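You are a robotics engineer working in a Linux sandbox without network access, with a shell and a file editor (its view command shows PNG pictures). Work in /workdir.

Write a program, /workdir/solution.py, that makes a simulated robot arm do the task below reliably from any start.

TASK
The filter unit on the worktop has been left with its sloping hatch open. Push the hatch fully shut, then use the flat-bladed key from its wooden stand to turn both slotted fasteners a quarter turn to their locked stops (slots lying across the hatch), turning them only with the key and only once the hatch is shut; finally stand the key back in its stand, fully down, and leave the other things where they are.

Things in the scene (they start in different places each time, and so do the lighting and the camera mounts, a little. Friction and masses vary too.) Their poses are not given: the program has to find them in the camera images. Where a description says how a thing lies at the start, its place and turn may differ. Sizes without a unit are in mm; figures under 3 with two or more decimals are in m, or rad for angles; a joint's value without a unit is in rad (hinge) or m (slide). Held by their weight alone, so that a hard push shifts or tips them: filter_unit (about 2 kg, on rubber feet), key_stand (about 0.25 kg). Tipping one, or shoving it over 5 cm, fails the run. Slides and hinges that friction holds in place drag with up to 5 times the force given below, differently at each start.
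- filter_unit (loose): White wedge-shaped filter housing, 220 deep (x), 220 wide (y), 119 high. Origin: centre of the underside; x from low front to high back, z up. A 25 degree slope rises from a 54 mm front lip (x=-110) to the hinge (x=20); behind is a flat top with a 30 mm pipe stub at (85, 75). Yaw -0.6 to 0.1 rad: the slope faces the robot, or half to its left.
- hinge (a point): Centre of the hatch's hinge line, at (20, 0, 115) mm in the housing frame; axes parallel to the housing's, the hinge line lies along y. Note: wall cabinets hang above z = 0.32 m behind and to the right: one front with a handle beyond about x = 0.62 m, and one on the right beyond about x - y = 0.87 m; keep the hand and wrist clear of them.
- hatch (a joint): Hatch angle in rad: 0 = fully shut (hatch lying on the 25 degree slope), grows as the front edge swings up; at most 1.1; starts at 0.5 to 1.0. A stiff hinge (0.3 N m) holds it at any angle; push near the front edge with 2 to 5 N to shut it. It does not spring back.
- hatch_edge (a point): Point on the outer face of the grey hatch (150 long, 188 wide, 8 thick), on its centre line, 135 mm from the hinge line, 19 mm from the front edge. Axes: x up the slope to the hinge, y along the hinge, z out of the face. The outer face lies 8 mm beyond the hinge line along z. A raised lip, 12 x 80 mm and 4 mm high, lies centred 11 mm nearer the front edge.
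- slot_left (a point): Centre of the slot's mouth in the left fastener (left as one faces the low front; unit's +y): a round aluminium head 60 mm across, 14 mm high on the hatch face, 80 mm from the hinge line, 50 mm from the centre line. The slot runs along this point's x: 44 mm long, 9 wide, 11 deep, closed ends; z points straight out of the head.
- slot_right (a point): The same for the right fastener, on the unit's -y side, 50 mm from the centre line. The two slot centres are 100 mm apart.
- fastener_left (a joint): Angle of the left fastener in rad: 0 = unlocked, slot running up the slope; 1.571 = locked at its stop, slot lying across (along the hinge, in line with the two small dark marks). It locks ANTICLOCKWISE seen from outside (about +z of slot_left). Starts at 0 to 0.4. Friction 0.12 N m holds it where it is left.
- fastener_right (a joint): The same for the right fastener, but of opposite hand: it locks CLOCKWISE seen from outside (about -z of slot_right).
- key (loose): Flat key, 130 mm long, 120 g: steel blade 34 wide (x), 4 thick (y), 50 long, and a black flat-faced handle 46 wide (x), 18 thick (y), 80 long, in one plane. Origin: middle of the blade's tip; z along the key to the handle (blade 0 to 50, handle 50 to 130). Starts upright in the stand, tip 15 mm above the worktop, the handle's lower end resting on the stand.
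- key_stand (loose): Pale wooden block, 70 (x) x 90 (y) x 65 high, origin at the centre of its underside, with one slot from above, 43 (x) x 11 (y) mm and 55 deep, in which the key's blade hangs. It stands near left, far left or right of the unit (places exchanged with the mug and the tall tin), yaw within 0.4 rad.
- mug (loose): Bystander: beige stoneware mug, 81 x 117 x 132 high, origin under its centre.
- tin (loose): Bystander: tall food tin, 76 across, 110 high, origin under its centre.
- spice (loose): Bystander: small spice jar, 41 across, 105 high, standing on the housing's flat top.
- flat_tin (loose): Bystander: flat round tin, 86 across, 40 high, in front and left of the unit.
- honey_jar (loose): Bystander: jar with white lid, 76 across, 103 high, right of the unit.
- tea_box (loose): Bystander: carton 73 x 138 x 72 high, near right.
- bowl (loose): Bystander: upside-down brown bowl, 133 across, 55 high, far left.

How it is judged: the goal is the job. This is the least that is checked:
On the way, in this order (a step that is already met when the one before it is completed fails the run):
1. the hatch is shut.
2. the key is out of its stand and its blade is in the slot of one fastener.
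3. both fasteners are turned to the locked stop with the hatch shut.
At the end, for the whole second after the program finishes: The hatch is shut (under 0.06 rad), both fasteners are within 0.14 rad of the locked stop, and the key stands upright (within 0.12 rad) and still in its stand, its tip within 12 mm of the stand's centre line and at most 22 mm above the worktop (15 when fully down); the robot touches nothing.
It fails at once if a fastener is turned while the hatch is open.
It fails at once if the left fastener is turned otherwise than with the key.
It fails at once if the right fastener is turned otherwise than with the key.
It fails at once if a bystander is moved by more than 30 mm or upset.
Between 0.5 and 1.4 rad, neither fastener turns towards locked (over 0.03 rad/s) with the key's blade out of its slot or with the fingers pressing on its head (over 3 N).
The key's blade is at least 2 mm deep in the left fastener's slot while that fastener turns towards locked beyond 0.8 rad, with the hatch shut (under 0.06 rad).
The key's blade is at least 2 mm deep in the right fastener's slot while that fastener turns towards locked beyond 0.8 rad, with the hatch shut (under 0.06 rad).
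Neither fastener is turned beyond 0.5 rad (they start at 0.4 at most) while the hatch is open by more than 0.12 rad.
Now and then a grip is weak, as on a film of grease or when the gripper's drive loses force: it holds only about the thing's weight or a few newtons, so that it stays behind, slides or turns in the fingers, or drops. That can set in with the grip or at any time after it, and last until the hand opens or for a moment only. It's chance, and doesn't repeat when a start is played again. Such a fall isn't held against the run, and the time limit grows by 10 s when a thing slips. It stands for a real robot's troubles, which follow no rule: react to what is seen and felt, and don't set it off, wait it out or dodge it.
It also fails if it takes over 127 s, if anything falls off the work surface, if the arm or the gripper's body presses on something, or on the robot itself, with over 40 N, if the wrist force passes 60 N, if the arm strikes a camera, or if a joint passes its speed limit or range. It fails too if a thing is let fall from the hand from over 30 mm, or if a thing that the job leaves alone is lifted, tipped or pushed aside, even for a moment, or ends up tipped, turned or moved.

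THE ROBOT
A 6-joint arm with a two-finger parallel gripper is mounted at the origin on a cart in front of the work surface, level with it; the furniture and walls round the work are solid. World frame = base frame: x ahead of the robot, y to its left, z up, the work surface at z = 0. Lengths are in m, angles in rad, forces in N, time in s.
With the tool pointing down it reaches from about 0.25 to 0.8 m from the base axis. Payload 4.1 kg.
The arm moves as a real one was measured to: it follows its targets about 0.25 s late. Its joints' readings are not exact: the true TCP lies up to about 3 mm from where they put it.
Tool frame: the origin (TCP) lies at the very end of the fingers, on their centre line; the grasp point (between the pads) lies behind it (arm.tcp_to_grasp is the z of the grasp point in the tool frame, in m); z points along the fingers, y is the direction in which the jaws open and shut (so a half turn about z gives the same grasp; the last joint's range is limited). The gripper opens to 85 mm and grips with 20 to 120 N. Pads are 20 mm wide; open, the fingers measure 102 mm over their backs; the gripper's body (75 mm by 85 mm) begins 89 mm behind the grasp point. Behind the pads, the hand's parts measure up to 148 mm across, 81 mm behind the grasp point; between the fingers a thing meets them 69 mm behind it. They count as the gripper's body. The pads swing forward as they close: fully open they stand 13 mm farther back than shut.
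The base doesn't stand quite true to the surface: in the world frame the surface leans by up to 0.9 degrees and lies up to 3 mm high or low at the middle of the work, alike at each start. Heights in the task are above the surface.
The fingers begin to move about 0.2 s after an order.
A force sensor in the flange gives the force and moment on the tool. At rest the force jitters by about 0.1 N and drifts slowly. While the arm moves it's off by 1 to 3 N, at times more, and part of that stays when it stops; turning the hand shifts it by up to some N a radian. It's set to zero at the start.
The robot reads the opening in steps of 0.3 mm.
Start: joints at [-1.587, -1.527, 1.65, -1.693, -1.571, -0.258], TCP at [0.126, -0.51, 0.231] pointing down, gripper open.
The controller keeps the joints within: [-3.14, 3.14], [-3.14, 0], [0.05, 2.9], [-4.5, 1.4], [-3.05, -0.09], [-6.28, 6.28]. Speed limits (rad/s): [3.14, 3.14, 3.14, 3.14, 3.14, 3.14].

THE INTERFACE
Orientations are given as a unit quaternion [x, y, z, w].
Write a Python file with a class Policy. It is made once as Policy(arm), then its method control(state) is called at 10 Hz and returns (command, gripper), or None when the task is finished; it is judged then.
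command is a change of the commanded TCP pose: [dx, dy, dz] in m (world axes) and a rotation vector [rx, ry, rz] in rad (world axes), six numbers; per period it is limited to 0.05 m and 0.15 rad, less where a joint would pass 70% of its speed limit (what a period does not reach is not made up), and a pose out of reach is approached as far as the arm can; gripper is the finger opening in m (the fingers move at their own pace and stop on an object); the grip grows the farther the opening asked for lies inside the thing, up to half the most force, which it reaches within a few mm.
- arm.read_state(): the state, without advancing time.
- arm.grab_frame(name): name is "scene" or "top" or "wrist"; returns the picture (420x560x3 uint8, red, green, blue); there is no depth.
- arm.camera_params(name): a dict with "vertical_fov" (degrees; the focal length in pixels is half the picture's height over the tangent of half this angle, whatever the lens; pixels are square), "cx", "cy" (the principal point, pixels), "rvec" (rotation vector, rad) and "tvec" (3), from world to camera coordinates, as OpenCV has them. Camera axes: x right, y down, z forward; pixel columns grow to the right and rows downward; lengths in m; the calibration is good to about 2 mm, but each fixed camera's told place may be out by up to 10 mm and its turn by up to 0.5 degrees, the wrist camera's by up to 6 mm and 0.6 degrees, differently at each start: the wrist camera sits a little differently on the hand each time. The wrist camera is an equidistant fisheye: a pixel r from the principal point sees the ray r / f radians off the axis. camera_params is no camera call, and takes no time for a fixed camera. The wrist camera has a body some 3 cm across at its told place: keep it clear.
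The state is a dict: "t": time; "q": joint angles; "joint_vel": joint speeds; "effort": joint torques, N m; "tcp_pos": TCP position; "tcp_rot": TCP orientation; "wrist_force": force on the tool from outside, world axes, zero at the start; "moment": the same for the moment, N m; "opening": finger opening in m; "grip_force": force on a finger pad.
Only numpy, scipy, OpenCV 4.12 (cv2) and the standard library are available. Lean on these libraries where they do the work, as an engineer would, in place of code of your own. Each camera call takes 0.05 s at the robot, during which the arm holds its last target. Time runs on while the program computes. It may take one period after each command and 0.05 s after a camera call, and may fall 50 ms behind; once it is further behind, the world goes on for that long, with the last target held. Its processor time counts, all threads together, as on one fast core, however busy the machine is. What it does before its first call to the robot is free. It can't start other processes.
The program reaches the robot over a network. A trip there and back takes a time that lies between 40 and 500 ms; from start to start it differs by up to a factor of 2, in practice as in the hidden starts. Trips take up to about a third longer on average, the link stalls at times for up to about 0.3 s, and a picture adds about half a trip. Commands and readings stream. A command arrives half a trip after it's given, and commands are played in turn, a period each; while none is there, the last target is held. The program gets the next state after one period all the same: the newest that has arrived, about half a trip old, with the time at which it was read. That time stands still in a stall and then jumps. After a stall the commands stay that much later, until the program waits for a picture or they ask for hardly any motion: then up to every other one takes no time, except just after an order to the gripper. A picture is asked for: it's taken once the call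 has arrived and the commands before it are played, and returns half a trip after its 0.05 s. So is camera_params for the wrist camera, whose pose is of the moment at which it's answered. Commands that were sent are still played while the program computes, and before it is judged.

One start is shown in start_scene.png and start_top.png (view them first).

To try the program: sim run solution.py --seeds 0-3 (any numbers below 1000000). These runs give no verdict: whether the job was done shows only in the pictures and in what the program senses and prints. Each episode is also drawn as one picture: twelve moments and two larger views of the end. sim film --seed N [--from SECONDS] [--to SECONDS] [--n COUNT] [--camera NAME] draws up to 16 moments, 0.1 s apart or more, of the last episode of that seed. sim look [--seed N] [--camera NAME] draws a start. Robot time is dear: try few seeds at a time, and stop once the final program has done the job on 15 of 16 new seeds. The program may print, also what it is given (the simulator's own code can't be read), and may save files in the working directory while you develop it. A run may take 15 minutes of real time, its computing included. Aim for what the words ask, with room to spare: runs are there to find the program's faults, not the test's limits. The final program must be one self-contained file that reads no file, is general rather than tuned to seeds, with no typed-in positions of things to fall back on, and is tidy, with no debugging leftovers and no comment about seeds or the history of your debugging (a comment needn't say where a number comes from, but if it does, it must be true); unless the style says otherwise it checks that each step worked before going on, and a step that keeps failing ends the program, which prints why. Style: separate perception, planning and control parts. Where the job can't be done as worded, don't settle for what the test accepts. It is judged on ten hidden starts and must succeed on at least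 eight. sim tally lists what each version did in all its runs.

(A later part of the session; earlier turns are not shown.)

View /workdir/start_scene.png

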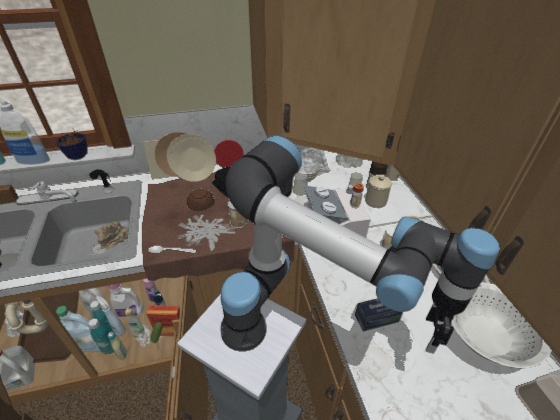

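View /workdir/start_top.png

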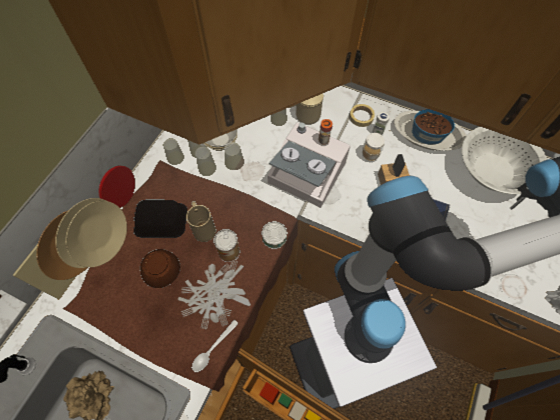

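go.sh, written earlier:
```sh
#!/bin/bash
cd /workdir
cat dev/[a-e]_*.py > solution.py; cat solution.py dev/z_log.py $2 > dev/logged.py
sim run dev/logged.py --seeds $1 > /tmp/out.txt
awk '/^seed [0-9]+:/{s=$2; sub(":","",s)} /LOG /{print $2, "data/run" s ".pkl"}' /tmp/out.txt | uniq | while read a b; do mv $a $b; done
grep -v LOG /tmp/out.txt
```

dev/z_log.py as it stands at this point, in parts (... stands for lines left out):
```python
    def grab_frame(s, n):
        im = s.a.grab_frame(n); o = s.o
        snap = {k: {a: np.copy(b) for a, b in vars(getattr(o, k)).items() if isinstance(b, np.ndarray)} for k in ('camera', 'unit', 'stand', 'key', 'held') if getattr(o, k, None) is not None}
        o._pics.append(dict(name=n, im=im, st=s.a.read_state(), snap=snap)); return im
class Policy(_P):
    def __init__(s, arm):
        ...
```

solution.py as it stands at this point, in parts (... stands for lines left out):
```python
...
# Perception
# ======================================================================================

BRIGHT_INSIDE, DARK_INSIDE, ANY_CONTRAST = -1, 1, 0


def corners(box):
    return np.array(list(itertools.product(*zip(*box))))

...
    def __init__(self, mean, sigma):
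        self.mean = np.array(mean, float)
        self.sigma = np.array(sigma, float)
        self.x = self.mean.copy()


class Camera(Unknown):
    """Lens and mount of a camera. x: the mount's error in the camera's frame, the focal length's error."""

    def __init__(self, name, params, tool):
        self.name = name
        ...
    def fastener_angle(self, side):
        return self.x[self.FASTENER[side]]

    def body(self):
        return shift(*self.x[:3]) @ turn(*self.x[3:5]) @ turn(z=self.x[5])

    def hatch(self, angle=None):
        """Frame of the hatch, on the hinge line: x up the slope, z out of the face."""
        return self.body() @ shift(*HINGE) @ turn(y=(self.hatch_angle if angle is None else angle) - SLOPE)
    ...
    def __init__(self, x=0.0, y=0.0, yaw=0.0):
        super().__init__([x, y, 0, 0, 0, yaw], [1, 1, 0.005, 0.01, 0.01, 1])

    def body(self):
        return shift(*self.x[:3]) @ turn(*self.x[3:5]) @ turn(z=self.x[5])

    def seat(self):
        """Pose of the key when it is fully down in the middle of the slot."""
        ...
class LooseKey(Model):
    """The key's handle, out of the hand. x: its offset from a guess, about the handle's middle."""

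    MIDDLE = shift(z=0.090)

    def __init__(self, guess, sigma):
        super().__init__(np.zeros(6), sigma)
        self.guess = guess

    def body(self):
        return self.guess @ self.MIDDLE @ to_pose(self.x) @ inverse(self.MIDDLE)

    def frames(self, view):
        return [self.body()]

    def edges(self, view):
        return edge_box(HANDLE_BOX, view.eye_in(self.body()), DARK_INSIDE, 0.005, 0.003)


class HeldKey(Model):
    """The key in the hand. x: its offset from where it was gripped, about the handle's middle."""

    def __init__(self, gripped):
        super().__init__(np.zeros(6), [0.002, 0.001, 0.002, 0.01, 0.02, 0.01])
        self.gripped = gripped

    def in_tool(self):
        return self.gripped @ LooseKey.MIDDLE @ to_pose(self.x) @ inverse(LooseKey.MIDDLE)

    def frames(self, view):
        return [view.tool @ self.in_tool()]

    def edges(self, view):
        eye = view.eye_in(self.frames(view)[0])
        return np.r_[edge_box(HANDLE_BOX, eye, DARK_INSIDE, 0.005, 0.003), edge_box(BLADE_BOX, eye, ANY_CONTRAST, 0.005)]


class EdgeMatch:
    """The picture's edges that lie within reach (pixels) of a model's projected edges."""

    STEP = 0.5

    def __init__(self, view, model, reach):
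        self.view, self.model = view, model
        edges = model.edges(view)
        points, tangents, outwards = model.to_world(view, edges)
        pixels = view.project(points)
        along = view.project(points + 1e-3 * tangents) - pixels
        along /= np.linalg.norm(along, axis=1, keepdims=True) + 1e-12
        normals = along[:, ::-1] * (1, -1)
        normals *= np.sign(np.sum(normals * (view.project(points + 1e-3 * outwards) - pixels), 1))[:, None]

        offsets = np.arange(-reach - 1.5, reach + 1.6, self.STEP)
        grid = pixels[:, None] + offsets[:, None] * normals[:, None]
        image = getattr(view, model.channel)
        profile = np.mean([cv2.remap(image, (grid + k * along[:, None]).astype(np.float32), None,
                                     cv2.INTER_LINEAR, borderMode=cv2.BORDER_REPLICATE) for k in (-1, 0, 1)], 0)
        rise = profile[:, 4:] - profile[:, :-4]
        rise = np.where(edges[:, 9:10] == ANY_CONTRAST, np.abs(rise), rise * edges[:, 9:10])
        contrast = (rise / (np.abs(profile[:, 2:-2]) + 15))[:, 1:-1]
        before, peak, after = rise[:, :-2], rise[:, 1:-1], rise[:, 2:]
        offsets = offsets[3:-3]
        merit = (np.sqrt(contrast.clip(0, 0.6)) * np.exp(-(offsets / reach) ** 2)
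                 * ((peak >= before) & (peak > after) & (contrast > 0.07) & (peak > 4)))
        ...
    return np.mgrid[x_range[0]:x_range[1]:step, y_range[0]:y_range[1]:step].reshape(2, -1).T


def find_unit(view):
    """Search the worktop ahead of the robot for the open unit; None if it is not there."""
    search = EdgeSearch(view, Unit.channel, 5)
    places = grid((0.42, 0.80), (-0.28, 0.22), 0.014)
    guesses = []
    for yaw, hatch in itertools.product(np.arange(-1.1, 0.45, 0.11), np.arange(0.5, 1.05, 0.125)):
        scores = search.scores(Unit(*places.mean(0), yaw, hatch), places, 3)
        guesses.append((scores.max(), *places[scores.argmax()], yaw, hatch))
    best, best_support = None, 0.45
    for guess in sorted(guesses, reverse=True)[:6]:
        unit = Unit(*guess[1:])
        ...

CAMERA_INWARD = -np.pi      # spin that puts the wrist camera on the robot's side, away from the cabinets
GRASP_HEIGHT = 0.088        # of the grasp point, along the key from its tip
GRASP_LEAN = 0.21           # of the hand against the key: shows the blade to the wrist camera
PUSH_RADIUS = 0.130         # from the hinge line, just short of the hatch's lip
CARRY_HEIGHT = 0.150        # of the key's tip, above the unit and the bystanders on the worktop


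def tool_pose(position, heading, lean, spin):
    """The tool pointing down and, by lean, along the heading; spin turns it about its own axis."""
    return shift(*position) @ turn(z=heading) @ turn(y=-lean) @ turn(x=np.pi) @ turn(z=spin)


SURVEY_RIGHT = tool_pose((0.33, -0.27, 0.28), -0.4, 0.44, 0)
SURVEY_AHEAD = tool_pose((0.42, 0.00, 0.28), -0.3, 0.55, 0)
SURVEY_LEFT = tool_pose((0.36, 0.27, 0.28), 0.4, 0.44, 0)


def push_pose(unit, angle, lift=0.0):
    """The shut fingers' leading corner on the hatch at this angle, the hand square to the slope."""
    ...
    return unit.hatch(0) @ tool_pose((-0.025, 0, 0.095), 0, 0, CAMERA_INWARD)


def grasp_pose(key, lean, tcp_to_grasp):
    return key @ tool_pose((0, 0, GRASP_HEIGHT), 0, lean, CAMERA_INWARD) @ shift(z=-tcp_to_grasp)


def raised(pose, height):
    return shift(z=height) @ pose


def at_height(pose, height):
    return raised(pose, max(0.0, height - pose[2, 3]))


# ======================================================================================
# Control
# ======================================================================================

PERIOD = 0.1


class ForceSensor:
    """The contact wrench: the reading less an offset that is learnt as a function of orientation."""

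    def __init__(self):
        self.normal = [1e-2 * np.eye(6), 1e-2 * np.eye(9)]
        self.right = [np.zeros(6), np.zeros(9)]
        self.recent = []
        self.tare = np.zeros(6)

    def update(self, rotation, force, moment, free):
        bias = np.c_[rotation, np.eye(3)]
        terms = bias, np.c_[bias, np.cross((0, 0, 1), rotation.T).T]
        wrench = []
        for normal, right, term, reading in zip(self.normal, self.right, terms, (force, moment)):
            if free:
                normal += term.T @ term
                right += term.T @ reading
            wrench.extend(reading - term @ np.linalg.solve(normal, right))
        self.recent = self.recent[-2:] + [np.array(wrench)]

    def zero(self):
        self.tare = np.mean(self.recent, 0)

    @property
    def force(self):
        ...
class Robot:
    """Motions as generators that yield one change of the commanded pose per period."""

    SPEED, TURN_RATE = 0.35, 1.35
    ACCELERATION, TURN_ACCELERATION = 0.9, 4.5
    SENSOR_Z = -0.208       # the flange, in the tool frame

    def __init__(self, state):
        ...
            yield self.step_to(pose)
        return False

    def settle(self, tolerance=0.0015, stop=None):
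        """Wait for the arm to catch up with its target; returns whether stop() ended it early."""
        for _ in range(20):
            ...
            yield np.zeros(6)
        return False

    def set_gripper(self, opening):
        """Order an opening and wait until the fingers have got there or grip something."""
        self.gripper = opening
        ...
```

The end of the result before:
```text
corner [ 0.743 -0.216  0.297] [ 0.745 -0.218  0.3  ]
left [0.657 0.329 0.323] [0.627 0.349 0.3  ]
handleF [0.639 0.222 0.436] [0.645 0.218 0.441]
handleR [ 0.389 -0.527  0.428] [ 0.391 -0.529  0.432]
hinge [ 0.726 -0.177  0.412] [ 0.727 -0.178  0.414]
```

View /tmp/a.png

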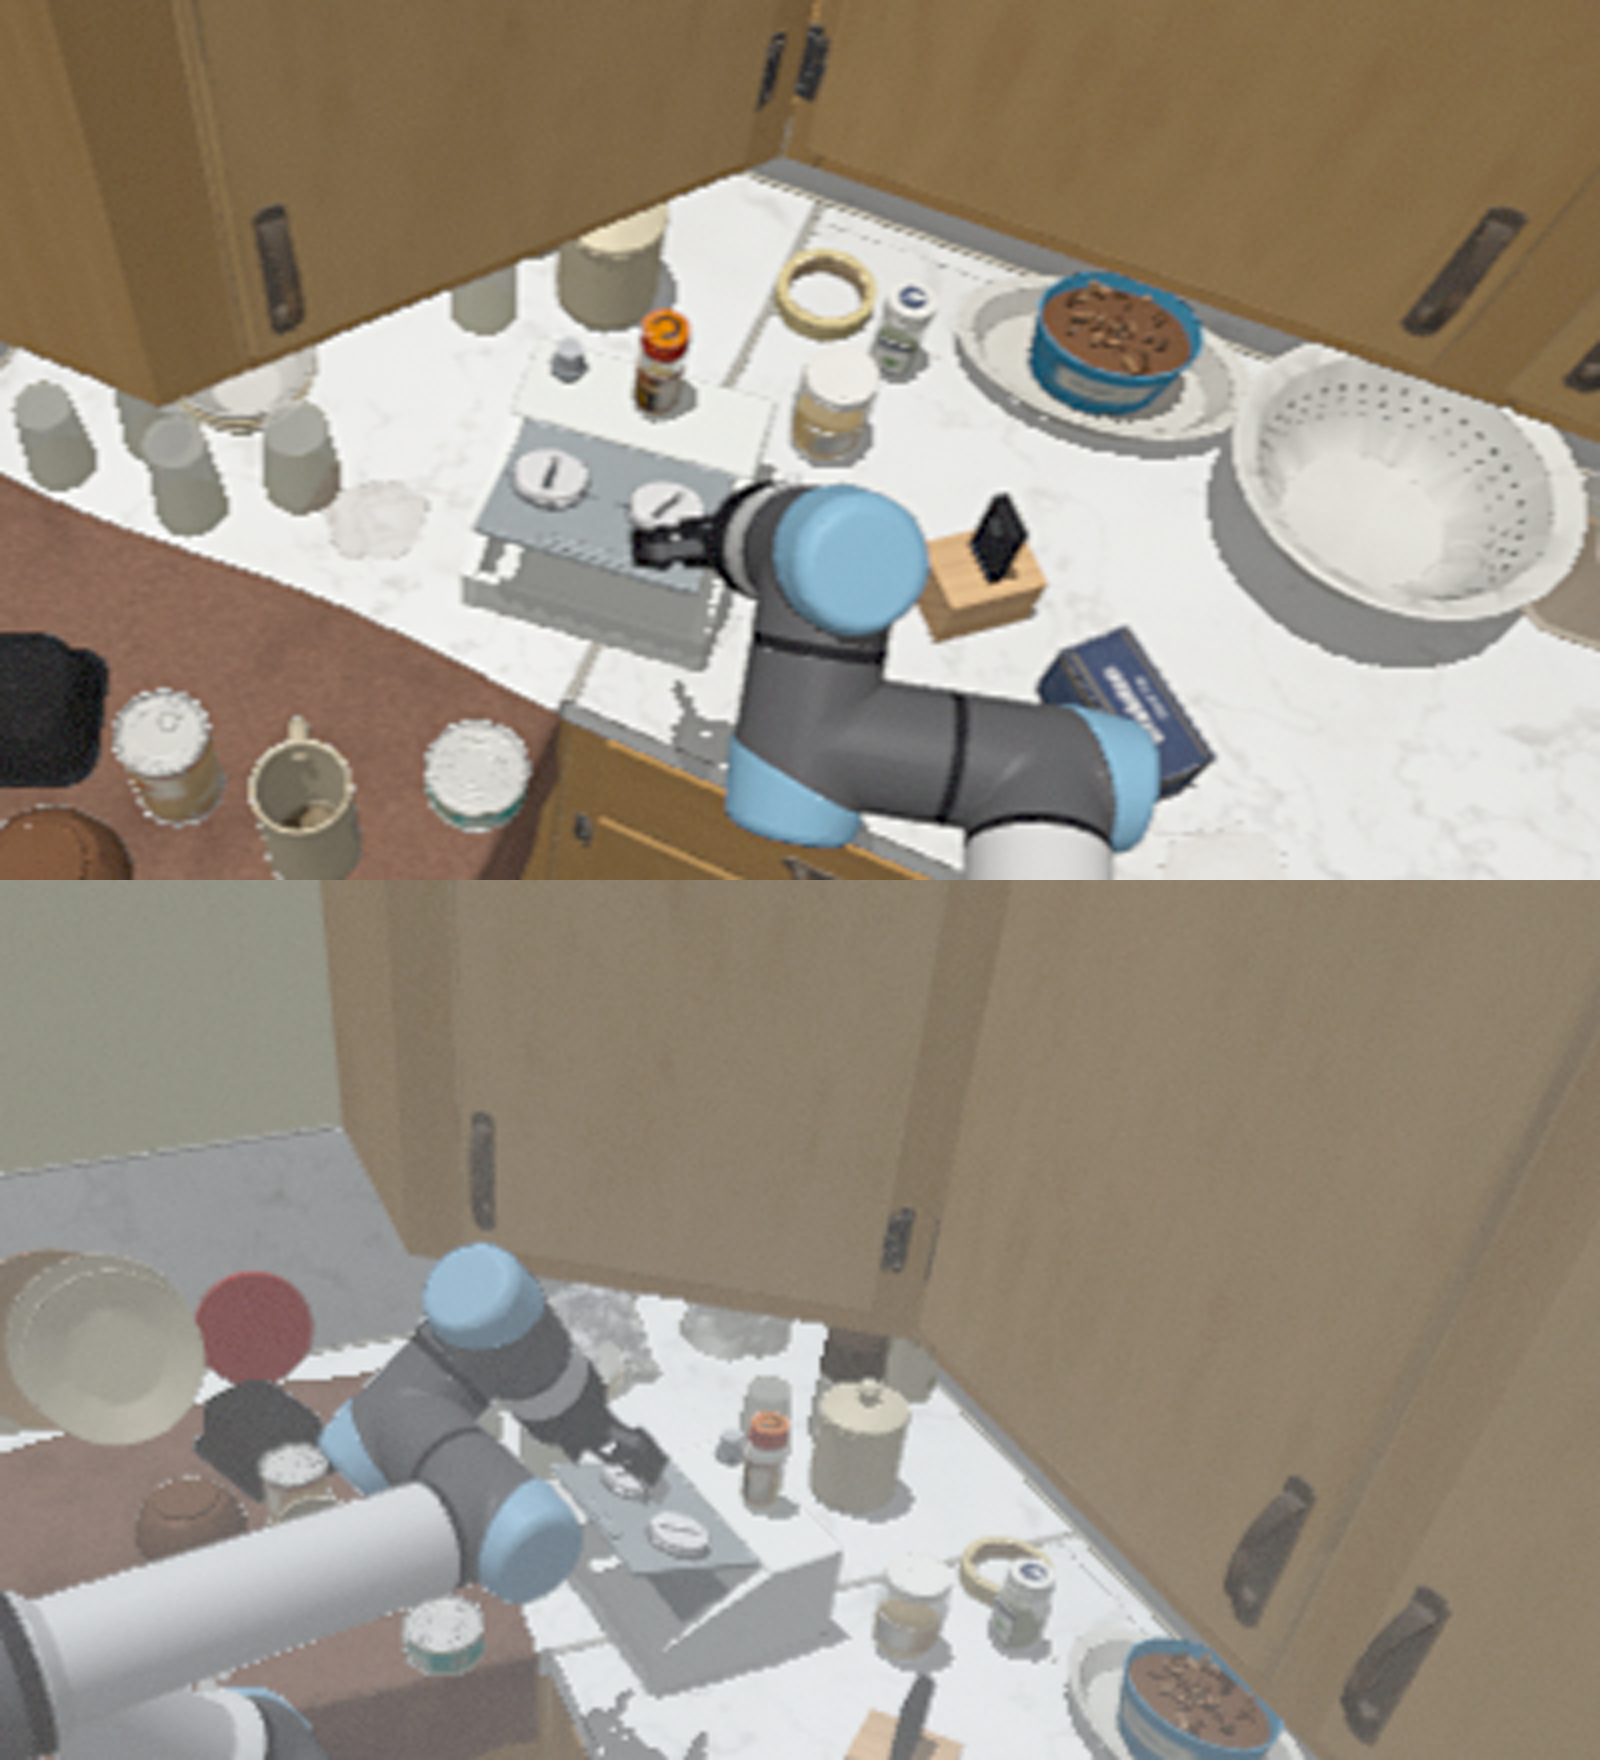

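```bash
cd /workdir; python3 - <<'E'
s=open('dev/b_perc.py').read()
a=s.index("class HeldKey");b=s.index("class EdgeMatch")
s=s[:a]+'''class HeldKey(Model):
    """The key's handle in the hand. x: its offset from a guess, about the handle's middle."""

    def __init__(self, guess, slide, swing):
        super().__init__(np.zeros(6), [slide, 0.001, slide, 0.004, swing, 0.004])
        self.guess = guess

    def in_tool(self):
        return self.guess @ HANDLE_MIDDLE @ to_pose(self.x) @ inverse(HANDLE_MIDDLE)

    def frames(self, view):
        return [view.tool @ self.in_tool()]

    def edges(self, view):
        edges = edge_box(HANDLE_BOX, view.eye_in(self.frames(view)[0]), DARK_INSIDE, 0.002, HANDLE_ROUNDING)
        # The two ends and the long sides; the edges along x merge with the black pads.
        return np.r_[edges[np.abs(edges[:, 4]) > 0.5], edges[np.abs(edges[:, 5]) > 0.5][::3]]

    def hidden(self, view):
        return np.zeros_like(view.hand)


class HeldBlade(Model):
    """The held key's steel blade, which stands out when the wooden stand is behind it."""

    channel = "warmth"

    def __init__(self, key):
        super().__init__([], [])
        self.key = key

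    def frames(self, view):
        return self.key.frames(view)

    def edges(self, view):
        edges = edge_box(BLADE_BOX, view.eye_in(self.frames(view)[0]), DARK_INSIDE, 0.0007)
        return np.r_[edges[np.abs(edges[:, 4]) > 0.5], edges[np.abs(edges[:, 5]) > 0.5][::10]]

    def hidden(self, view):
        return view.cover([transform(self.frames(view)[0], corners(HANDLE_BOX))], 4)


'''+s[b:]
s=s.replace("    MIDDLE = shift(z=0.090)\n\n","").replace("self.MIDDLE","HANDLE_MIDDLE").replace("DARK_INSIDE, 0.005, 0.003)","DARK_INSIDE, 0.005, HANDLE_ROUNDING)")
s=s.replace("ANY_CONTRAST = -1, 1, 0\n","ANY_CONTRAST = -1, 1, 0\nHANDLE_MIDDLE = shift(z=0.090)\nHANDLE_ROUNDING = 0.003\n")
s=s.replace('''        self.x = self.mean.copy()
''','''        self.x = self.mean.copy()

    def anchor(self, sigma):
        """Take the present estimate as the prior for later fits."""
        self.mean, self.sigma = self.x.copy(), np.array(sigma, float)
''',1)
s=s.replace('''def find_unit(view):
    """Search the worktop ahead of the robot for the open unit;''','''def find_unit(view, hatch_angles):
    """Search the worktop ahead of the robot for the unit;''').replace("np.arange(0.5, 1.05, 0.125))","hatch_angles)").replace("None, 0.45","None, 0.55")
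s+='''def darkness_scores(view, model, moves):
    """How much darker it is inside than outside a model's outline, for each shift of the model."""
    points, _, outwards = model.to_world(view, model.edges(view))
    inside, outside = (np.log(view.sample(view.grey, view.project(points + d * outwards + moves[:, None])) + 15)
                       for d in (-0.0012, 0.0012))
    return (outside - inside).clip(-0.3, 0.7).mean(1)


def find_held_key(view, last):
    """Search the plane of the pads for a key that has slid or swung; None if there is none."""
    slides = grid((-0.030, 0.031), (-0.040, 0.070), 0.0015)
    slides = np.insert(slides, 1, 0, axis=1)
    guesses = []
    for swing in np.arange(-0.9, 0.91, 0.06):
        swung = last @ HANDLE_MIDDLE @ turn(y=swing) @ inverse(HANDLE_MIDDLE)
        scores = darkness_scores(view, HeldKey(swung, 1, 1), slides @ view.tool[:3, :3].T)
        guesses.append((scores.max(), shift(*slides[scores.argmax()]) @ swung))
    key = HeldKey(max(guesses, key=lambda guess: guess[0])[1], 0.02, 0.3)
    fit([(view, key)], [key], (4, 3, 2))
    return key if support(view, key) > 0.55 else None


class Scene:
    """What is known of the camera's mount, the unit, the stand and the key."""

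    def __init__(self, camera):
        self.camera = camera
        self.pads = Pads()
        self.unit = self.stand = None
        self.held = None        # the key, while it is in the hand
        self.views = []         # taken before the stand is touched; they calibrate the camera

    def view(self, picture, tool, opening):
        view = View(self.camera, picture, tool, opening)
        if self.held is not None:
            key = self.held.frames(view)[0]
            view.hand |= view.cover([transform(key, corners(box)) for box in (HANDLE_BOX, BLADE_BOX)], 3)
        return view

    def survey(self, view, unit_in_sight):
        self.views.append(view)
        fit([(v, self.pads) for v in self.views], [self.camera, self.pads], (14, 10, 6, 3, 2))
        self.stand = self.stand or find_stand(view)
        if unit_in_sight:
            self.unit = self.unit or find_unit(view, np.arange(0.5, 1.05, 0.125))

    def calibrate(self, unit_views):
        """Fit the camera's mount and the things together, to all the pictures so far."""
        things = [self.pads, self.stand]
        sightings = [(v, m) for v in self.views for m in things] + [(v, self.unit) for v in unit_views]
        fit(sightings, [self.camera, self.unit] + things, (5, 3, 2))

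    def track_unit(self, view):
        for reaches in ((5, 3, 2, 2), (14, 9, 6, 4, 2)):
            fit([(view, self.unit)], [self.unit], reaches)
            if support(view, self.unit) > 0.6:
                return
        self.unit = find_unit(view, np.arange(0, 1.05, 0.125))
        if self.unit is None:
            raise StepFailed("lost sight of the filter unit")

    def track_stand(self, view):
        fit([(view, self.stand)], [self.stand], (8, 5, 3, 2))
        if support(view, self.stand) < 0.6:
            fit([(view, self.stand)], [self.stand], (25, 16, 10, 5, 3, 2))
        if support(view, self.stand) < 0.5:
            raise StepFailed("lost sight of the key stand")

    def hatch_is_shut(self):
        """Judged by the hatch's slope, which is better known than how the unit leans."""
        return SLOPE - np.arcsin(self.unit.hatch()[2, 0]) < 0.04

    def is_locked(self, side):
        return abs(self.unit.fastener_angle(side) - LOCKED) < 0.06

    def key_in_stand(self, view):
        """Pose of the key in the stand; None if it is not seen there."""
        key = LooseKey(self.stand.seat(), [0.004, 0.004, 0.002, 0.03, 0.03, 0.1])
        fit([(view, key)], [key], (9, 6, 3, 2))
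        return key.body() if support(view, key) > 0.6 else None

    def note_grip(self, view, key):
        """Record how the key, expected at this pose, sits in the hand that has just closed on it."""
        offset = difference(inverse(view.tool) @ key @ HANDLE_MIDDLE, turn(y=np.pi))
        between_pads = shift(offset[0], 0, offset[2]) @ turn(y=np.pi + offset[4]) @ inverse(HANDLE_MIDDLE)
        self.held = HeldKey(between_pads, 0.003, 0.006)
        fit([(view, self.held)], [self.held], (8, 4, 2))

    def key_has_moved(self, view):
        """Whether the key no longer sits in the hand as it did; if so it is found again, or given up."""
        last = self.held.in_tool()
        now = HeldKey(last, 0.005, 0.01)
        fit([(view, now)], [now], (6, 3, 2))
        ends = np.abs(EdgeMatch(view, now, 2).edges[:, 4]) > 0.5
        if separation(now.in_tool(), last)[0] < 0.002 and support(view, now) > 0.6 and ends.sum() > 8:
            return False
        self.held = find_held_key(view, last) if view.opening > 0.010 else None
        return True


'''
open('dev/b_perc.py','w').write(s)

s=open('dev/c_plan.py').read()
s=s.replace("GRASP_LEAN = 0.21           # of the hand against the key: shows the blade to the wrist camera","GRASP_LEANS = (0.21, 0.28, 0.35)    # of the hand against the key; a lean shows the blade to the camera")
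a=s.index("def grasp_pose")
s=s[:a]+'''def raised(pose, height):
    return shift(z=height) @ pose


def cabinet_overlap(tool):
    """How far the hand and wrist reach into the zones of the front and the right wall cabinet."""
    centres, radii = transform(tool, HAND_SPHERES[:, :3]), HAND_SPHERES[:, 3:]
    depth = centres @ CABINET_NORMALS.T - CABINET_DISTANCES + radii
    return np.where(centres[:, 2:] + radii > CABINET_HEIGHT, depth, 0).max(0).clip(0)


def clear_of_cabinets(tool):
    return shift(*(-cabinet_overlap(tool) @ CABINET_NORMALS)) @ tool


def grasp_pose(key, tcp_to_grasp):
    """A grasp across the handle's flat faces, leaning no more than the cabinets ask for."""
    grasps = [key @ tool_pose((0, 0, GRASP_HEIGHT), 0, lean, CAMERA_INWARD) @ shift(z=-tcp_to_grasp)
              for lean in GRASP_LEANS]
    return min(grasps, key=lambda grasp: cabinet_overlap(raised(grasp, LIFT)).max())


def stand_view_pose(grasp):
    return raised(grasp, 0.085)


def transit(start, goal, height):
    """Waypoints from start to goal that cross over with the TCP at this height or above."""
    return [clear_of_cabinets(raised(pose, max(0, height - pose[2, 3]))) for pose in (start, goal)] + [goal]


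def carry(start, goal, key_in_tool):
    """Waypoints from start to goal that take the held key over the unit and the bystanders."""
    reach = max(pose[2, 3] - (pose @ key_in_tool)[2, 3] for pose in (start, goal))
    return transit(start, goal, CARRY_HEIGHT + reach)


'''
s=s.replace('''

def tool_pose''','''LIFT = 0.065                # takes the blade out of the stand

CABINET_HEIGHT = 0.32
CABINET_NORMALS = np.array([(1, 0, 0), (np.sqrt(0.5), -np.sqrt(0.5), 0)])
CABINET_DISTANCES = np.array([0.62, 0.87 * np.sqrt(0.5)])
HAND_SPHERES = np.array([(0, 0.055, -0.11, 0.02), (0, -0.055, -0.11, 0.02), (0, 0, -0.15, 0.045),
                         (0, 0, -0.22, 0.045), (0, 0, -0.31, 0.06), (0.077, 0, -0.19, 0.02)])


def tool_pose''',1)
open('dev/c_plan.py','w').write(s)

s=open('dev/d_ctrl.py').read()
s=s.replace("SPEED, TURN_RATE = 0.35, 1.35","SPEED, TURN_RATE = 0.28, 1.1").replace("0.9, 4.5","0.8, 4.0")
a=s.index("    def settle");b=s.index("    def set_gripper")
s=s[:a]+'''    def settle(self, tolerance=0.0015):
        """Wait for the arm to catch up with its target, and make up for steps that were cut short."""
        for _ in range(2):
            for _ in range(20):
                distance, angle = separation(self.pose, self.target)
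                if distance < tolerance and angle < 5 * tolerance:
                    return
                yield np.zeros(6)
            if not self.free:
                return
            goal, self.target = self.target, self.pose
            yield from self.move(goal)
        raise StepFailed("the arm does not reach its target")

    def expect_contact(self):
        """From now on a change in the sensor's reading is contact. Call this at rest."""
        self.free = False
        self.sensor.zero()

    def probe(self, direction, distance, limit):
        """Creep along a direction until a force over limit opposes it; returns whether one did.

        The arm is stiff and its readings come late, so the target never leads the measured
        position by more than PROBE_LEAD: that bounds the force however slow the link is.
        """
        start, travel = self.target, 0.0
        for _ in range(30 + int(2 * distance / (self.PROBE_SPEED * PERIOD))):
            reached = (self.pose[:3, 3] - start[:3, 3]) @ direction
            if -self.sensor.force @ direction > limit:
                yield self.step_to(shift(*(reached * direction)) @ start)
                return True
            if reached > distance:
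                break
            travel = max(travel, min(travel + self.PROBE_SPEED * PERIOD, reached + self.PROBE_LEAD))
            yield self.step_to(shift(*(travel * direction)) @ start)
        return False

'''+s[b:]
s=s.replace("    SENSOR_Z =","    PROBE_SPEED, PROBE_LEAD = 0.004, 0.002\n    SENSOR_Z =")
open('dev/d_ctrl.py','w').write(s)

s=open('dev/z_log.py').read()
s=s.replace("o = s.o\n","o = s.o.task.scene\n").replace("o._pics.append","s.o._pics.append").replace("s.robot.","s.task.robot.")
s+='''
def DBG(task, *a): print('  .', round(task.robot.state['t'], 1), *[np.round(x, 4) if not isinstance(x, (str, bool, np.bool_)) else x for x in a])
'''
open('dev/z_log.py','w').write(s)
s=open('dev/go.sh').read()
s=s.replace("cat dev/[a-e]_*.py > solution.py; cat solution.py dev/z_log.py","cat dev/[a-e]_*.py | grep -v 'DBG(' > solution.py; cat dev/[a-e]_*.py dev/z_log.py")
open('dev/go.sh','w').write(s)
E
cat > dev/e_task.py <<'E'
# ======================================================================================
# Task
# ======================================================================================

TRIES = 3
TOUCH = 5.0                 # N
GRASP_OPENING = 0.050
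BACKLASH = 0.149            # the turn of the 34 x 4 mm blade in the 9 mm slot before it drives


class KeySlipped(Exception):
    """The key has moved in the fingers or left them."""


class Task:
    """The steps of the job, as generators of arm commands."""

    def __init__(self, arm):
        self.arm = arm
        self.robot = Robot(arm.read_state())
        self.scene = Scene(Camera("wrist", arm.camera_params("wrist"), self.robot.pose))

    def run(self):
        yield from self.survey()
        yield from self.shut_hatch()
        for _ in range(TRIES + 1):
            try:
                yield from self.take_key()
                for side in (RIGHT, LEFT):
                    yield from self.lock(side)
            except KeySlipped as slip:
                print(f"{slip}; taking a new grip")
            seated = yield from self.return_key()
            if seated and self.scene.is_locked(LEFT) and self.scene.is_locked(RIGHT):
                print("done: hatch shut, both fasteners locked, key in its stand")
                return
        raise StepFailed("the key keeps slipping")

    def look(self):
        robot = self.robot
        yield from robot.settle()
        picture = self.arm.grab_frame("wrist")
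        robot.update(self.arm.read_state())
        return self.scene.view(picture, robot.pose, robot.state["opening"])

    def look_with_key(self):
        view = yield from self.look()
        if self.scene.key_has_moved(view):
            DBG(self, 'moved', self.scene.held.in_tool()[:3, 2:].T.ravel() if self.scene.held else 'gone', view.opening, self.robot.state['grip_force'])
            raise KeySlipped("the key has slipped")
        return view

    def tool_for(self, key):
        """The tool pose that puts the held key at this pose."""
        return key @ inverse(self.scene.held.in_tool())

    def key_in(self, frame):
        """The held key's measured pose in a frame."""
        return inverse(frame) @ self.robot.pose @ self.scene.held.in_tool()

    def survey(self):
        scene = self.scene
        for pose in (SURVEY_RIGHT, SURVEY_AHEAD, SURVEY_LEFT):
            yield from self.robot.move(pose)
            scene.survey((yield from self.look()), unit_in_sight=pose is not SURVEY_RIGHT)
            if scene.unit and scene.stand:
                scene.calibrate(scene.views)
                DBG(self, 'unit', scene.unit.x, 'stand', scene.stand.x, support(scene.views[1], scene.unit))
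                return
        raise StepFailed("cannot find the " + ("key stand" if scene.unit else "filter unit"))

    def shut_hatch(self):
        robot, scene = self.robot, self.scene
        approach = [SWING_ROUND]
        for _ in range(TRIES):
            unit = scene.unit
            robot.gripper = 0.0
            start = push_pose(unit, unit.hatch_angle, 0.015)
            yield from robot.move(*approach, raised(start, 0.03), start)
            yield from robot.settle(0.003)
            robot.expect_contact()
            normal = unit.hatch(0)[:3, 2]
            arc = [push_pose(unit, angle) for angle in np.linspace(unit.hatch_angle, 0.045, 10)]
            if not (yield from robot.move(*arc, speed=0.05, stop=lambda: robot.sensor.force @ normal > 20)):
                touched = yield from robot.probe(-normal, 0.015, 15.0)
                DBG(self, 'shut', touched, (inverse(push_pose(unit, 0)) @ robot.pose)[:3, 3])
            yield from robot.move(raised(robot.pose, 0.04))
            robot.gripper = GRASP_OPENING
            yield from robot.move(hatch_view_pose(unit))
            robot.free = True
            view = yield from self.look()
            unit.x[Unit.HATCH] = 0
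            scene.track_unit(view)
            DBG(self, 'unit', scene.unit.x, support(view, scene.unit), SLOPE - np.arcsin(scene.unit.hatch()[2, 0]))
            if scene.hatch_is_shut():
                scene.unit.read_slots(view)
                scene.views.append(view)
                return
            approach = []
        raise StepFailed("the hatch does not shut")

    def take_key(self):
        robot, scene = self.robot, self.scene
        above = stand_view_pose(grasp_pose(scene.stand.seat(), self.arm.tcp_to_grasp))
        if scene.views:
            yield from robot.move(*transit(robot.target, above, above[2, 3] + 0.02))
            scene.views.append((yield from self.look()))
            scene.finish_calibration()
            DBG(self, 'unit', scene.unit.x, 'stand', scene.stand.x, 'cam', scene.camera.x, cabinet_overlap(above))
        if scene.key is None:
            raise StepFailed("the key is not in its stand")
        grasp = grasp_pose(scene.key, self.arm.tcp_to_grasp)
        robot.expect_contact()
        if (yield from robot.move(raised(grasp, 0.07), grasp, speed=0.10, stop=lambda: robot.sensor.force[2] > 10)):
            yield from robot.move(above)
            raise KeySlipped("the fingers met the key")
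        yield from robot.settle(0.003)
        yield from robot.set_gripper(0.0)
        scene.note_grip((yield from self.look()), scene.key)
        DBG(self, 'grip', scene.held.x, robot.state['opening'], robot.state['grip_force'], robot.sensor.force)
        yield from robot.move(raised(grasp, 0.025), speed=0.08)
        yield from self.look_with_key()
        yield from robot.move(raised(grasp, LIFT), speed=0.10)

    def lock(self, side):
        robot, scene = self.robot, self.scene
        for aim in (0.0, 0.0, 0.002, -0.002):       # across the slot
            if scene.is_locked(side):
                return
            hover = self.tool_for(scene.unit.slot(side) @ shift(z=0.012))
            approach = self.tool_for(scene.unit.slot(side) @ shift(z=0.030))
            far = separation(robot.target, hover)[0] > 0.03
            robot.free = True
            yield from robot.move(*(carry(robot.target, approach, scene.held.in_tool()) if far else []), hover)
            view = yield from self.look_with_key()
            scene.track_unit(view)
            DBG(self, 'hover', scene.unit.x, support(view, scene.unit))
            if not scene.hatch_is_shut():
                raise StepFailed("the hatch has come open")
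            seat = yield from self.insert(side, aim)
            if seat is not None:
                yield from self.turn_to_stop(side, seat)
            yield from robot.move(shift(*(0.025 * scene.unit.slot(side)[:3, 2])) @ robot.target, speed=0.05)
            view = yield from self.look_with_key()
            scene.track_unit(view)
            DBG(self, 'after', scene.unit.x, support(view, scene.unit))
        if not scene.is_locked(side):
            raise StepFailed(f"the {'left' if side == LEFT else 'right'} fastener does not lock")

    def insert(self, side, aim):
        """Feel for the slot's floor; returns the key's pose in the slot, or None if it missed."""
        robot = self.robot
        slot = self.scene.unit.slot(side)
        robot.expect_contact()
        yield from robot.move(self.tool_for(slot @ shift(0, aim, 0.004)), speed=0.03)
        touched = yield from robot.probe(-slot[:3, 2], 0.004 + SLOT_DEPTH + 0.003, TOUCH)
        height = self.key_in(slot)[2, 3]
        DBG(self, 'in', touched, height, robot.wrench_in(slot)[0], robot.state['grip_force'])
        if height > -SLOT_DEPTH / 2:
            return None
        seat = shift(0, aim, height + 0.002)
        yield from robot.move(self.tool_for(slot @ seat))
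        return seat

    def turn_to_stop(self, side, seat):
        """Turn briskly to just short of the stop, creep on until the moment rises, and unload the blade."""
        robot, unit = self.robot, self.scene.unit
        unlocked = unit.slot(side, 0)

        def tool_at(angle):
            return self.tool_for(unit.slot(side, angle) @ seat)

        def measured():
            key = self.key_in(unlocked)
            return side * np.arctan2(key[1, 0], key[0, 0])

        def moment():
            return -side * robot.wrench_in(unlocked)[1][2]

        def jammed():
            return moment() > 1.1 or np.linalg.norm(robot.sensor.force) > 25

        angle = LOCKED + BACKLASH - 0.02
        arc = [tool_at(a) for a in np.linspace(unit.fastener_angle(side), angle, 20)]
        if not (yield from robot.move(*arc, turn_rate=0.7, stop=jammed)):
            moments = []
            while len(moments) < 50 and measured() < LOCKED + BACKLASH + 0.15 and not jammed():
                moments.append(moment())
                if moments[-1] > np.median(moments) + 0.2:
                    break
                angle = max(angle, min(angle + 0.008, measured() + 0.04))
                yield robot.step_to(tool_at(angle))
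            DBG(self, 'turn', np.median(moments), moment(), measured(), robot.wrench_in(unlocked)[0], robot.state['opening'], robot.state['grip_force'])
        reached = min(LOCKED, measured() - BACKLASH)
        yield from robot.move(*(tool_at(a) for a in np.linspace(measured(), reached, 4)))
        unit.expect_fastener(side, reached)

    def return_key(self):
        """Stand the key in its stand and let go; returns whether it is then seen fully down."""
        robot, scene = self.robot, self.scene
        for _ in range(TRIES + 1):
            if scene.held is None or (yield from self.lower_into_stand()):
                break
        else:
            raise StepFailed("the key does not go into its stand")
        yield from robot.set_gripper(GRASP_OPENING)
        scene.held = None
        above = stand_view_pose(grasp_pose(scene.stand.seat(), self.arm.tcp_to_grasp))
        yield from robot.move(raised(robot.target, max(0, above[2, 3] - robot.target[2, 3])), above, speed=0.15)
        robot.free = True
        view = yield from self.look()
        scene.track_stand(view)
        scene.find_key(view)
        DBG(self, 'final', (inverse(scene.stand.seat()) @ scene.key)[:3, 2:].T.ravel() if scene.key is not None else 'none')
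        return scene.key_is_seated()

    def lower_into_stand(self):
        """One try at bringing the held key to rest in its stand; returns whether it worked."""
        robot, scene = self.robot, self.scene
        mouth = STAND_BOX[1][2] - KEY_REST_HEIGHT
        tip = self.key_in(scene.stand.seat())[:3, 3]
        if np.hypot(*tip[:2]) > 0.01 or tip[2] > mouth - 0.005:
            hover = self.tool_for(scene.stand.seat() @ shift(z=LIFT))
            far = np.hypot(*tip[:2]) > 0.05
            robot.free = True
            yield from robot.move(*(carry(robot.target, hover, scene.held.in_tool()) if far else [hover]))
            view = yield from self.look()
            if scene.key_has_moved(view):
                DBG(self, 'moved over stand', scene.held.in_tool()[:3, 2:].T.ravel() if scene.held else 'gone')
                return False
            scene.track_stand(view)
            DBG(self, 'tip before', scene.held.in_tool()[:3, 3])
            scene.track_blade(view)
            DBG(self, 'tip', scene.held.in_tool()[:3, 3], 'stand', scene.stand.x, support(view, scene.stand))
            seat = scene.stand.seat()
            robot.expect_contact()
            yield from robot.move(self.tool_for(seat @ shift(z=mouth + 0.005)), speed=0.03)
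            if (yield from robot.probe(-seat[:3, 2], 0.010, TOUCH)) or scene.key_has_moved((yield from self.look())):
                DBG(self, 'missed stand')
                yield from robot.move(raised(robot.target, 0.015))
                return False
        seat = scene.stand.seat()
        yield from robot.move(self.tool_for(seat @ shift(z=0.004)), speed=0.06)
        touched = yield from robot.probe(-seat[:3, 2], 0.010, TOUCH)
        DBG(self, 'down', touched, self.key_in(seat)[:3, 3])
        return True


class Policy:
    def __init__(self, arm):
        self.task = Task(arm)
        self.commands = self.task.run()

    def control(self, state):
        self.task.robot.update(state)
        try:
            return next(self.commands), self.task.robot.gripper
        except StopIteration:
            return None
        except StepFailed as failure:
            print(f"stopped: {failure}")
            return None
E
python3 - <<'E'
s=open('/workdir/dev/b_perc.py').read()
a=s.index("    def key_in_stand");b=s.index("    def note_grip")
s=s[:a]+'''    def find_key(self, view):
        key = LooseKey(self.stand.seat(), [0.004, 0.004, 0.002, 0.03, 0.01, 0.1])
        fit([(view, key)], [key], (9, 6, 3, 2))
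        self.key = key.body() if support(view, key) > 0.6 else None

    def key_is_seated(self):
        if self.key is None:
            return False
        key = inverse(self.stand.seat()) @ self.key
        return key[2, 2] > np.cos(0.08) and np.hypot(*key[:2, 3]) < 0.008 and key[2, 3] < 0.004

'''+s[b:]
s=s.replace("    def track_unit(",'''    def finish_calibration(self):
        """Calibrate with the pictures of the shut hatch and of the key; later fits only follow shifts."""
        self.calibrate(self.views[-2:])
        self.unit.anchor([0.005, 0.005, 0.0005, 0.002, 0.002, 0.03, 0.01, 0.02, 0.02])
        self.stand.anchor([0.01, 0.01, 0.0005, 0.002, 0.002, 0.2])
        self.find_key(self.views[-1])
        self.views = []

    def track_unit(''')
s=s.replace("        self.held = None        # the key, while","        self.key = None         # its pose, while it is out of the hand\n        self.held = None        # the key, while")
s=s.replace("    def key_has_moved",'''    def track_blade(self, view):
        """Refine the held key's pose while the stand is behind its blade."""
        self.held = HeldKey(self.held.in_tool(), 0.004, 0.05)
        fit([(view, self.held), (view, HeldBlade(self.held))], [self.held], (7, 4, 2))

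    def key_has_moved''')
s=s.replace('''    def body(self):
        return shift(*self.x[:3]) @ turn(*self.x[3:5]) @ turn(z=self.x[5])

    def hatch(''','''    def expect_fastener(self, side, angle):
        """A fastener has been turned to about this angle; the next picture decides."""
        i = self.FASTENER[side]
        self.x[i], self.mean[i], self.sigma[i] = angle, angle, 1.0

    def body(self):
        return shift(*self.x[:3]) @ turn(*self.x[3:5]) @ turn(z=self.x[5])

    def hatch(''')
open('/workdir/dev/b_perc.py','w').write(s)
s=open('/workdir/dev/c_plan.py').read()
s=s.replace("0.4, 0.44, 0)\n\n","0.4, 0.44, 0)\nSWING_ROUND = tool_pose((0.45, 0.00, 0.27), -0.3, SLOPE, CAMERA_INWARD / 2)\n\n")
open('/workdir/dev/c_plan.py','w').write(s)
E
time dev/go.sh 1-4
```

```text
seed 1: stopped at 22.40 s: the program stopped with an error, or used up its computing time (22.4 s, 1.17 s of it while the program computed)
  peaks (forces smoothed over 0.04 s; joint_speed as a share of its limit): {'wrist_N': 32.74, 'joint_speed': 0.56}
  printed:
    Traceback (most recent call last):
      File "/workdir/dev/logged.py", line 1179, in control
        try: c = super().control(st)
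                 ~~~~~~~~~~~~~~~^^^^
      File "/workdir/dev/logged.py", line 1151, in control
        return next(self.commands), self.task.robot.gripper
               ~~~~^^^^^^^^^^^^^^^
      File "/workdir/dev/logged.py", line 922, in run
        yield from self.take_key()
      File "/workdir/dev/logged.py", line 1013, in take_key
        scene.note_grip((yield from self.look()), scene.key)
                         ^^^^^^^^^^^^^^^^^^^^^^
      File "/workdir/dev/logged.py", line 936, in look
        picture = self.arm.grab_frame("wrist")
      File "/workdir/dev/logged.py", line 1169, in grab_frame
        snap = {k: {a: np.copy(b) for a, b in vars(getattr(o, k)).items() if isinstance(b, np.ndarray)} for k in ('camera', 'unit', 'stand', 'key', 'held') if getattr(o, k, None) is not None}
                                              ~~~~^^^^^^^^^^^^^^^
    TypeError: vars() argument must have __dict__ attribute
      . 5.5 unit [ 0.5706 -0.0001 -0.0021 -0.0042  0.0052 -0.8523  0.5632  0.2926  0.1574] stand [ 0.382  -0.2324  0.0028 -0.0042  0.0004  0.1569] 0.8735
      . 14.5 shut True [-0.0012  0.0005 -0.0018]
      . 16.8 unit [ 0.5728 -0.0017  0.0001 -0.0027  0.003  -0.8543 -0.0032  0.2975  0.1533] 0.8202 -0.0033
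      . 19.4 unit [ 0.5727 -0.0003  0.0015  0.0019 -0.0026 -0.8503 -0.0029  0.2924  0.1583] stand [ 0.3831 -0.2324  0.0035 -0.0054 -0.0027  0.1611] cam [ 0.0031 -0.0009  0.0001  0.0078  0.0018  0.0049  0.0014] [0. 0.]
seed 2: stopped at 26.03 s: the program stopped with an error, or used up its computing time (26.03 s, 1.12 s of it while the program computed)
  peaks (forces smoothed over 0.04 s; joint_speed as a share of its limit): {'wrist_N': 34.74, 'joint_speed': 0.44}
  printed:
    Traceback (most recent call last):
      File "/workdir/dev/logged.py", line 1179, in control
        try: c = super().control(st)
                 ~~~~~~~~~~~~~~~^^^^
      File "/workdir/dev/logged.py", line 1151, in control
        return next(self.commands), self.task.robot.gripper
               ~~~~^^^^^^^^^^^^^^^
      File "/workdir/dev/logged.py", line 922, in run
        yield from self.take_key()
      File "/workdir/dev/logged.py", line 1013, in take_key
        scene.note_grip((yield from self.look()), scene.key)
                         ^^^^^^^^^^^^^^^^^^^^^^
      File "/workdir/dev/logged.py", line 936, in look
        picture = self.arm.grab_frame("wrist")
      File "/workdir/dev/logged.py", line 1169, in grab_frame
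        snap = {k: {a: np.copy(b) for a, b in vars(getattr(o, k)).items() if isinstance(b, np.ndarray)} for k in ('camera', 'unit', 'stand', 'key', 'held') if getattr(o, k, None) is not None}
                                              ~~~~^^^^^^^^^^^^^^^
    TypeError: vars() argument must have __dict__ attribute
      . 6.4 unit [ 0.5682 -0.0304 -0.0003 -0.0062  0.0064 -0.7933  0.751   0.2864  0.0846] stand [ 0.4138 -0.3443  0.0011 -0.003  -0.006   0.0515] 0.8817
      . 16.7 shut True [-0.0011  0.0005 -0.0016]
      . 19.3 unit [ 0.5688 -0.0302 -0.0013 -0.007   0.0072 -0.7924  0.0009  0.2957  0.0768] 0.8333 0.0011
      . 22.4 unit [ 0.5679 -0.0287  0.0005 -0.0045  0.0043 -0.7877 -0.0065  0.2904  0.0779] stand [ 0.4146 -0.3434  0.0033 -0.0045 -0.0044  0.0461] cam [-0.0012 -0.0026 -0.0023  0.0064 -0.0034 -0.0028  0.0048] [0. 0.]
seed 3: stopped at 23.82 s: the program stopped with an error, or used up its computing time (23.82 s, 1.31 s of it while the program computed)
  peaks (forces smoothed over 0.04 s; joint_speed as a share of its limit): {'wrist_N': 30.27, 'joint_speed': 0.36}
  printed:
    Traceback (most recent call last):
      File "/workdir/dev/logged.py", line 1179, in control
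        try: c = super().control(st)
                 ~~~~~~~~~~~~~~~^^^^
      File "/workdir/dev/logged.py", line 1151, in control
        return next(self.commands), self.task.robot.gripper
               ~~~~^^^^^^^^^^^^^^^
      File "/workdir/dev/logged.py", line 922, in run
        yield from self.take_key()
      File "/workdir/dev/logged.py", line 1013, in take_key
        scene.note_grip((yield from self.look()), scene.key)
                         ^^^^^^^^^^^^^^^^^^^^^^
      File "/workdir/dev/logged.py", line 936, in look
        picture = self.arm.grab_frame("wrist")
      File "/workdir/dev/logged.py", line 1169, in grab_frame
        snap = {k: {a: np.copy(b) for a, b in vars(getattr(o, k)).items() if isinstance(b, np.ndarray)} for k in ('camera', 'unit', 'stand', 'key', 'held') if getattr(o, k, None) is not None}
                                              ~~~~^^^^^^^^^^^^^^^
    TypeError: vars() argument must have __dict__ attribute
      . 5.5 unit [ 0.5944  0.0008  0.0018 -0.0126  0.0101 -0.6911  0.6803  0.1786  0.0363] stand [ 0.5027 -0.2845  0.0019 -0.0023 -0.0022 -0.0097] 0.744
      . 15.8 shut True [-0.0006  0.0006  0.0013]
      . 18.1 unit [ 0.5978  0.0008  0.0011 -0.0054  0.004  -0.6667 -0.0147  0.1823  0.0416] 0.7348 -0.0149
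      . 20.8 unit [ 0.5976  0.0026  0.0017 -0.0015  0.0008 -0.6634 -0.0114  0.1829  0.05  ] stand [ 0.5035 -0.2861  0.004  -0.0024 -0.0044 -0.0158] cam [-0.0014  0.0011  0.0015  0.0083  0.004   0.0052  0.005 ] [0. 0.]
seed 4: stopped at 24.77 s: the program stopped with an error, or used up its computing time (24.77 s, 1.03 s of it while the program computed)
  peaks (forces smoothed over 0.04 s; joint_speed as a share of its limit): {'wrist_N': 30.96, 'joint_speed': 0.57}
  printed:
    Traceback (most recent call last):
      File "/workdir/dev/logged.py", line 1179, in control
        try: c = super().control(st)
                 ~~~~~~~~~~~~~~~^^^^
      File "/workdir/dev/logged.py", line 1151, in control
        return next(self.commands), self.task.robot.gripper
               ~~~~^^^^^^^^^^^^^^^
      File "/workdir/dev/logged.py", line 922, in run
        yield from self.take_key()
      File "/workdir/dev/logged.py", line 1013, in take_key
        scene.note_grip((yield from self.look()), scene.key)
                         ^^^^^^^^^^^^^^^^^^^^^^
      File "/workdir/dev/logged.py", line 936, in look
        picture = self.arm.grab_frame("wrist")
      File "/workdir/dev/logged.py", line 1169, in grab_frame
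        snap = {k: {a: np.copy(b) for a, b in vars(getattr(o, k)).items() if isinstance(b, np.ndarray)} for k in ('camera', 'unit', 'stand', 'key', 'held') if getattr(o, k, None) is not None}
                                              ~~~~^^^^^^^^^^^^^^^
    TypeError: vars() argument must have __dict__ attribute
      . 5.8 unit [ 0.5943 -0.0052  0.0002 -0.0062  0.0063 -0.7986  0.7496  0.132   0.3432] stand [ 0.3982 -0.2118  0.0008 -0.0035  0.0018  0.3181] 0.858
      . 16.5 shut True [-0.0011  0.0008 -0.0002]
      . 18.9 unit [ 0.5974 -0.0054  0.001   0.0033 -0.0036 -0.7793 -0.0119  0.1485  0.3247] 0.8251 -0.0121
      . 21.5 unit [ 0.5966 -0.0043  0.0007  0.0037 -0.004  -0.7846  0.0023  0.1494  0.3258] stand [ 0.4003 -0.2132  0.0035 -0.0044 -0.0028  0.3164] cam [-0.0009  0.004  -0.0037  0.0086  0.0011  0.0055 -0.0007] [0. 0.]
seed 1 drawn, picture: /workdir/pics/film_12_1.png
seed 2 drawn, picture: /workdir/pics/film_12_2.png
seed 3 drawn, picture: /workdir/pics/film_12_3.png
seed 4 drawn, picture: /workdir/pics/film_12_4.png
4 run

real	0m41.335s
user	0m0.048s
sys	0m0.016s
```

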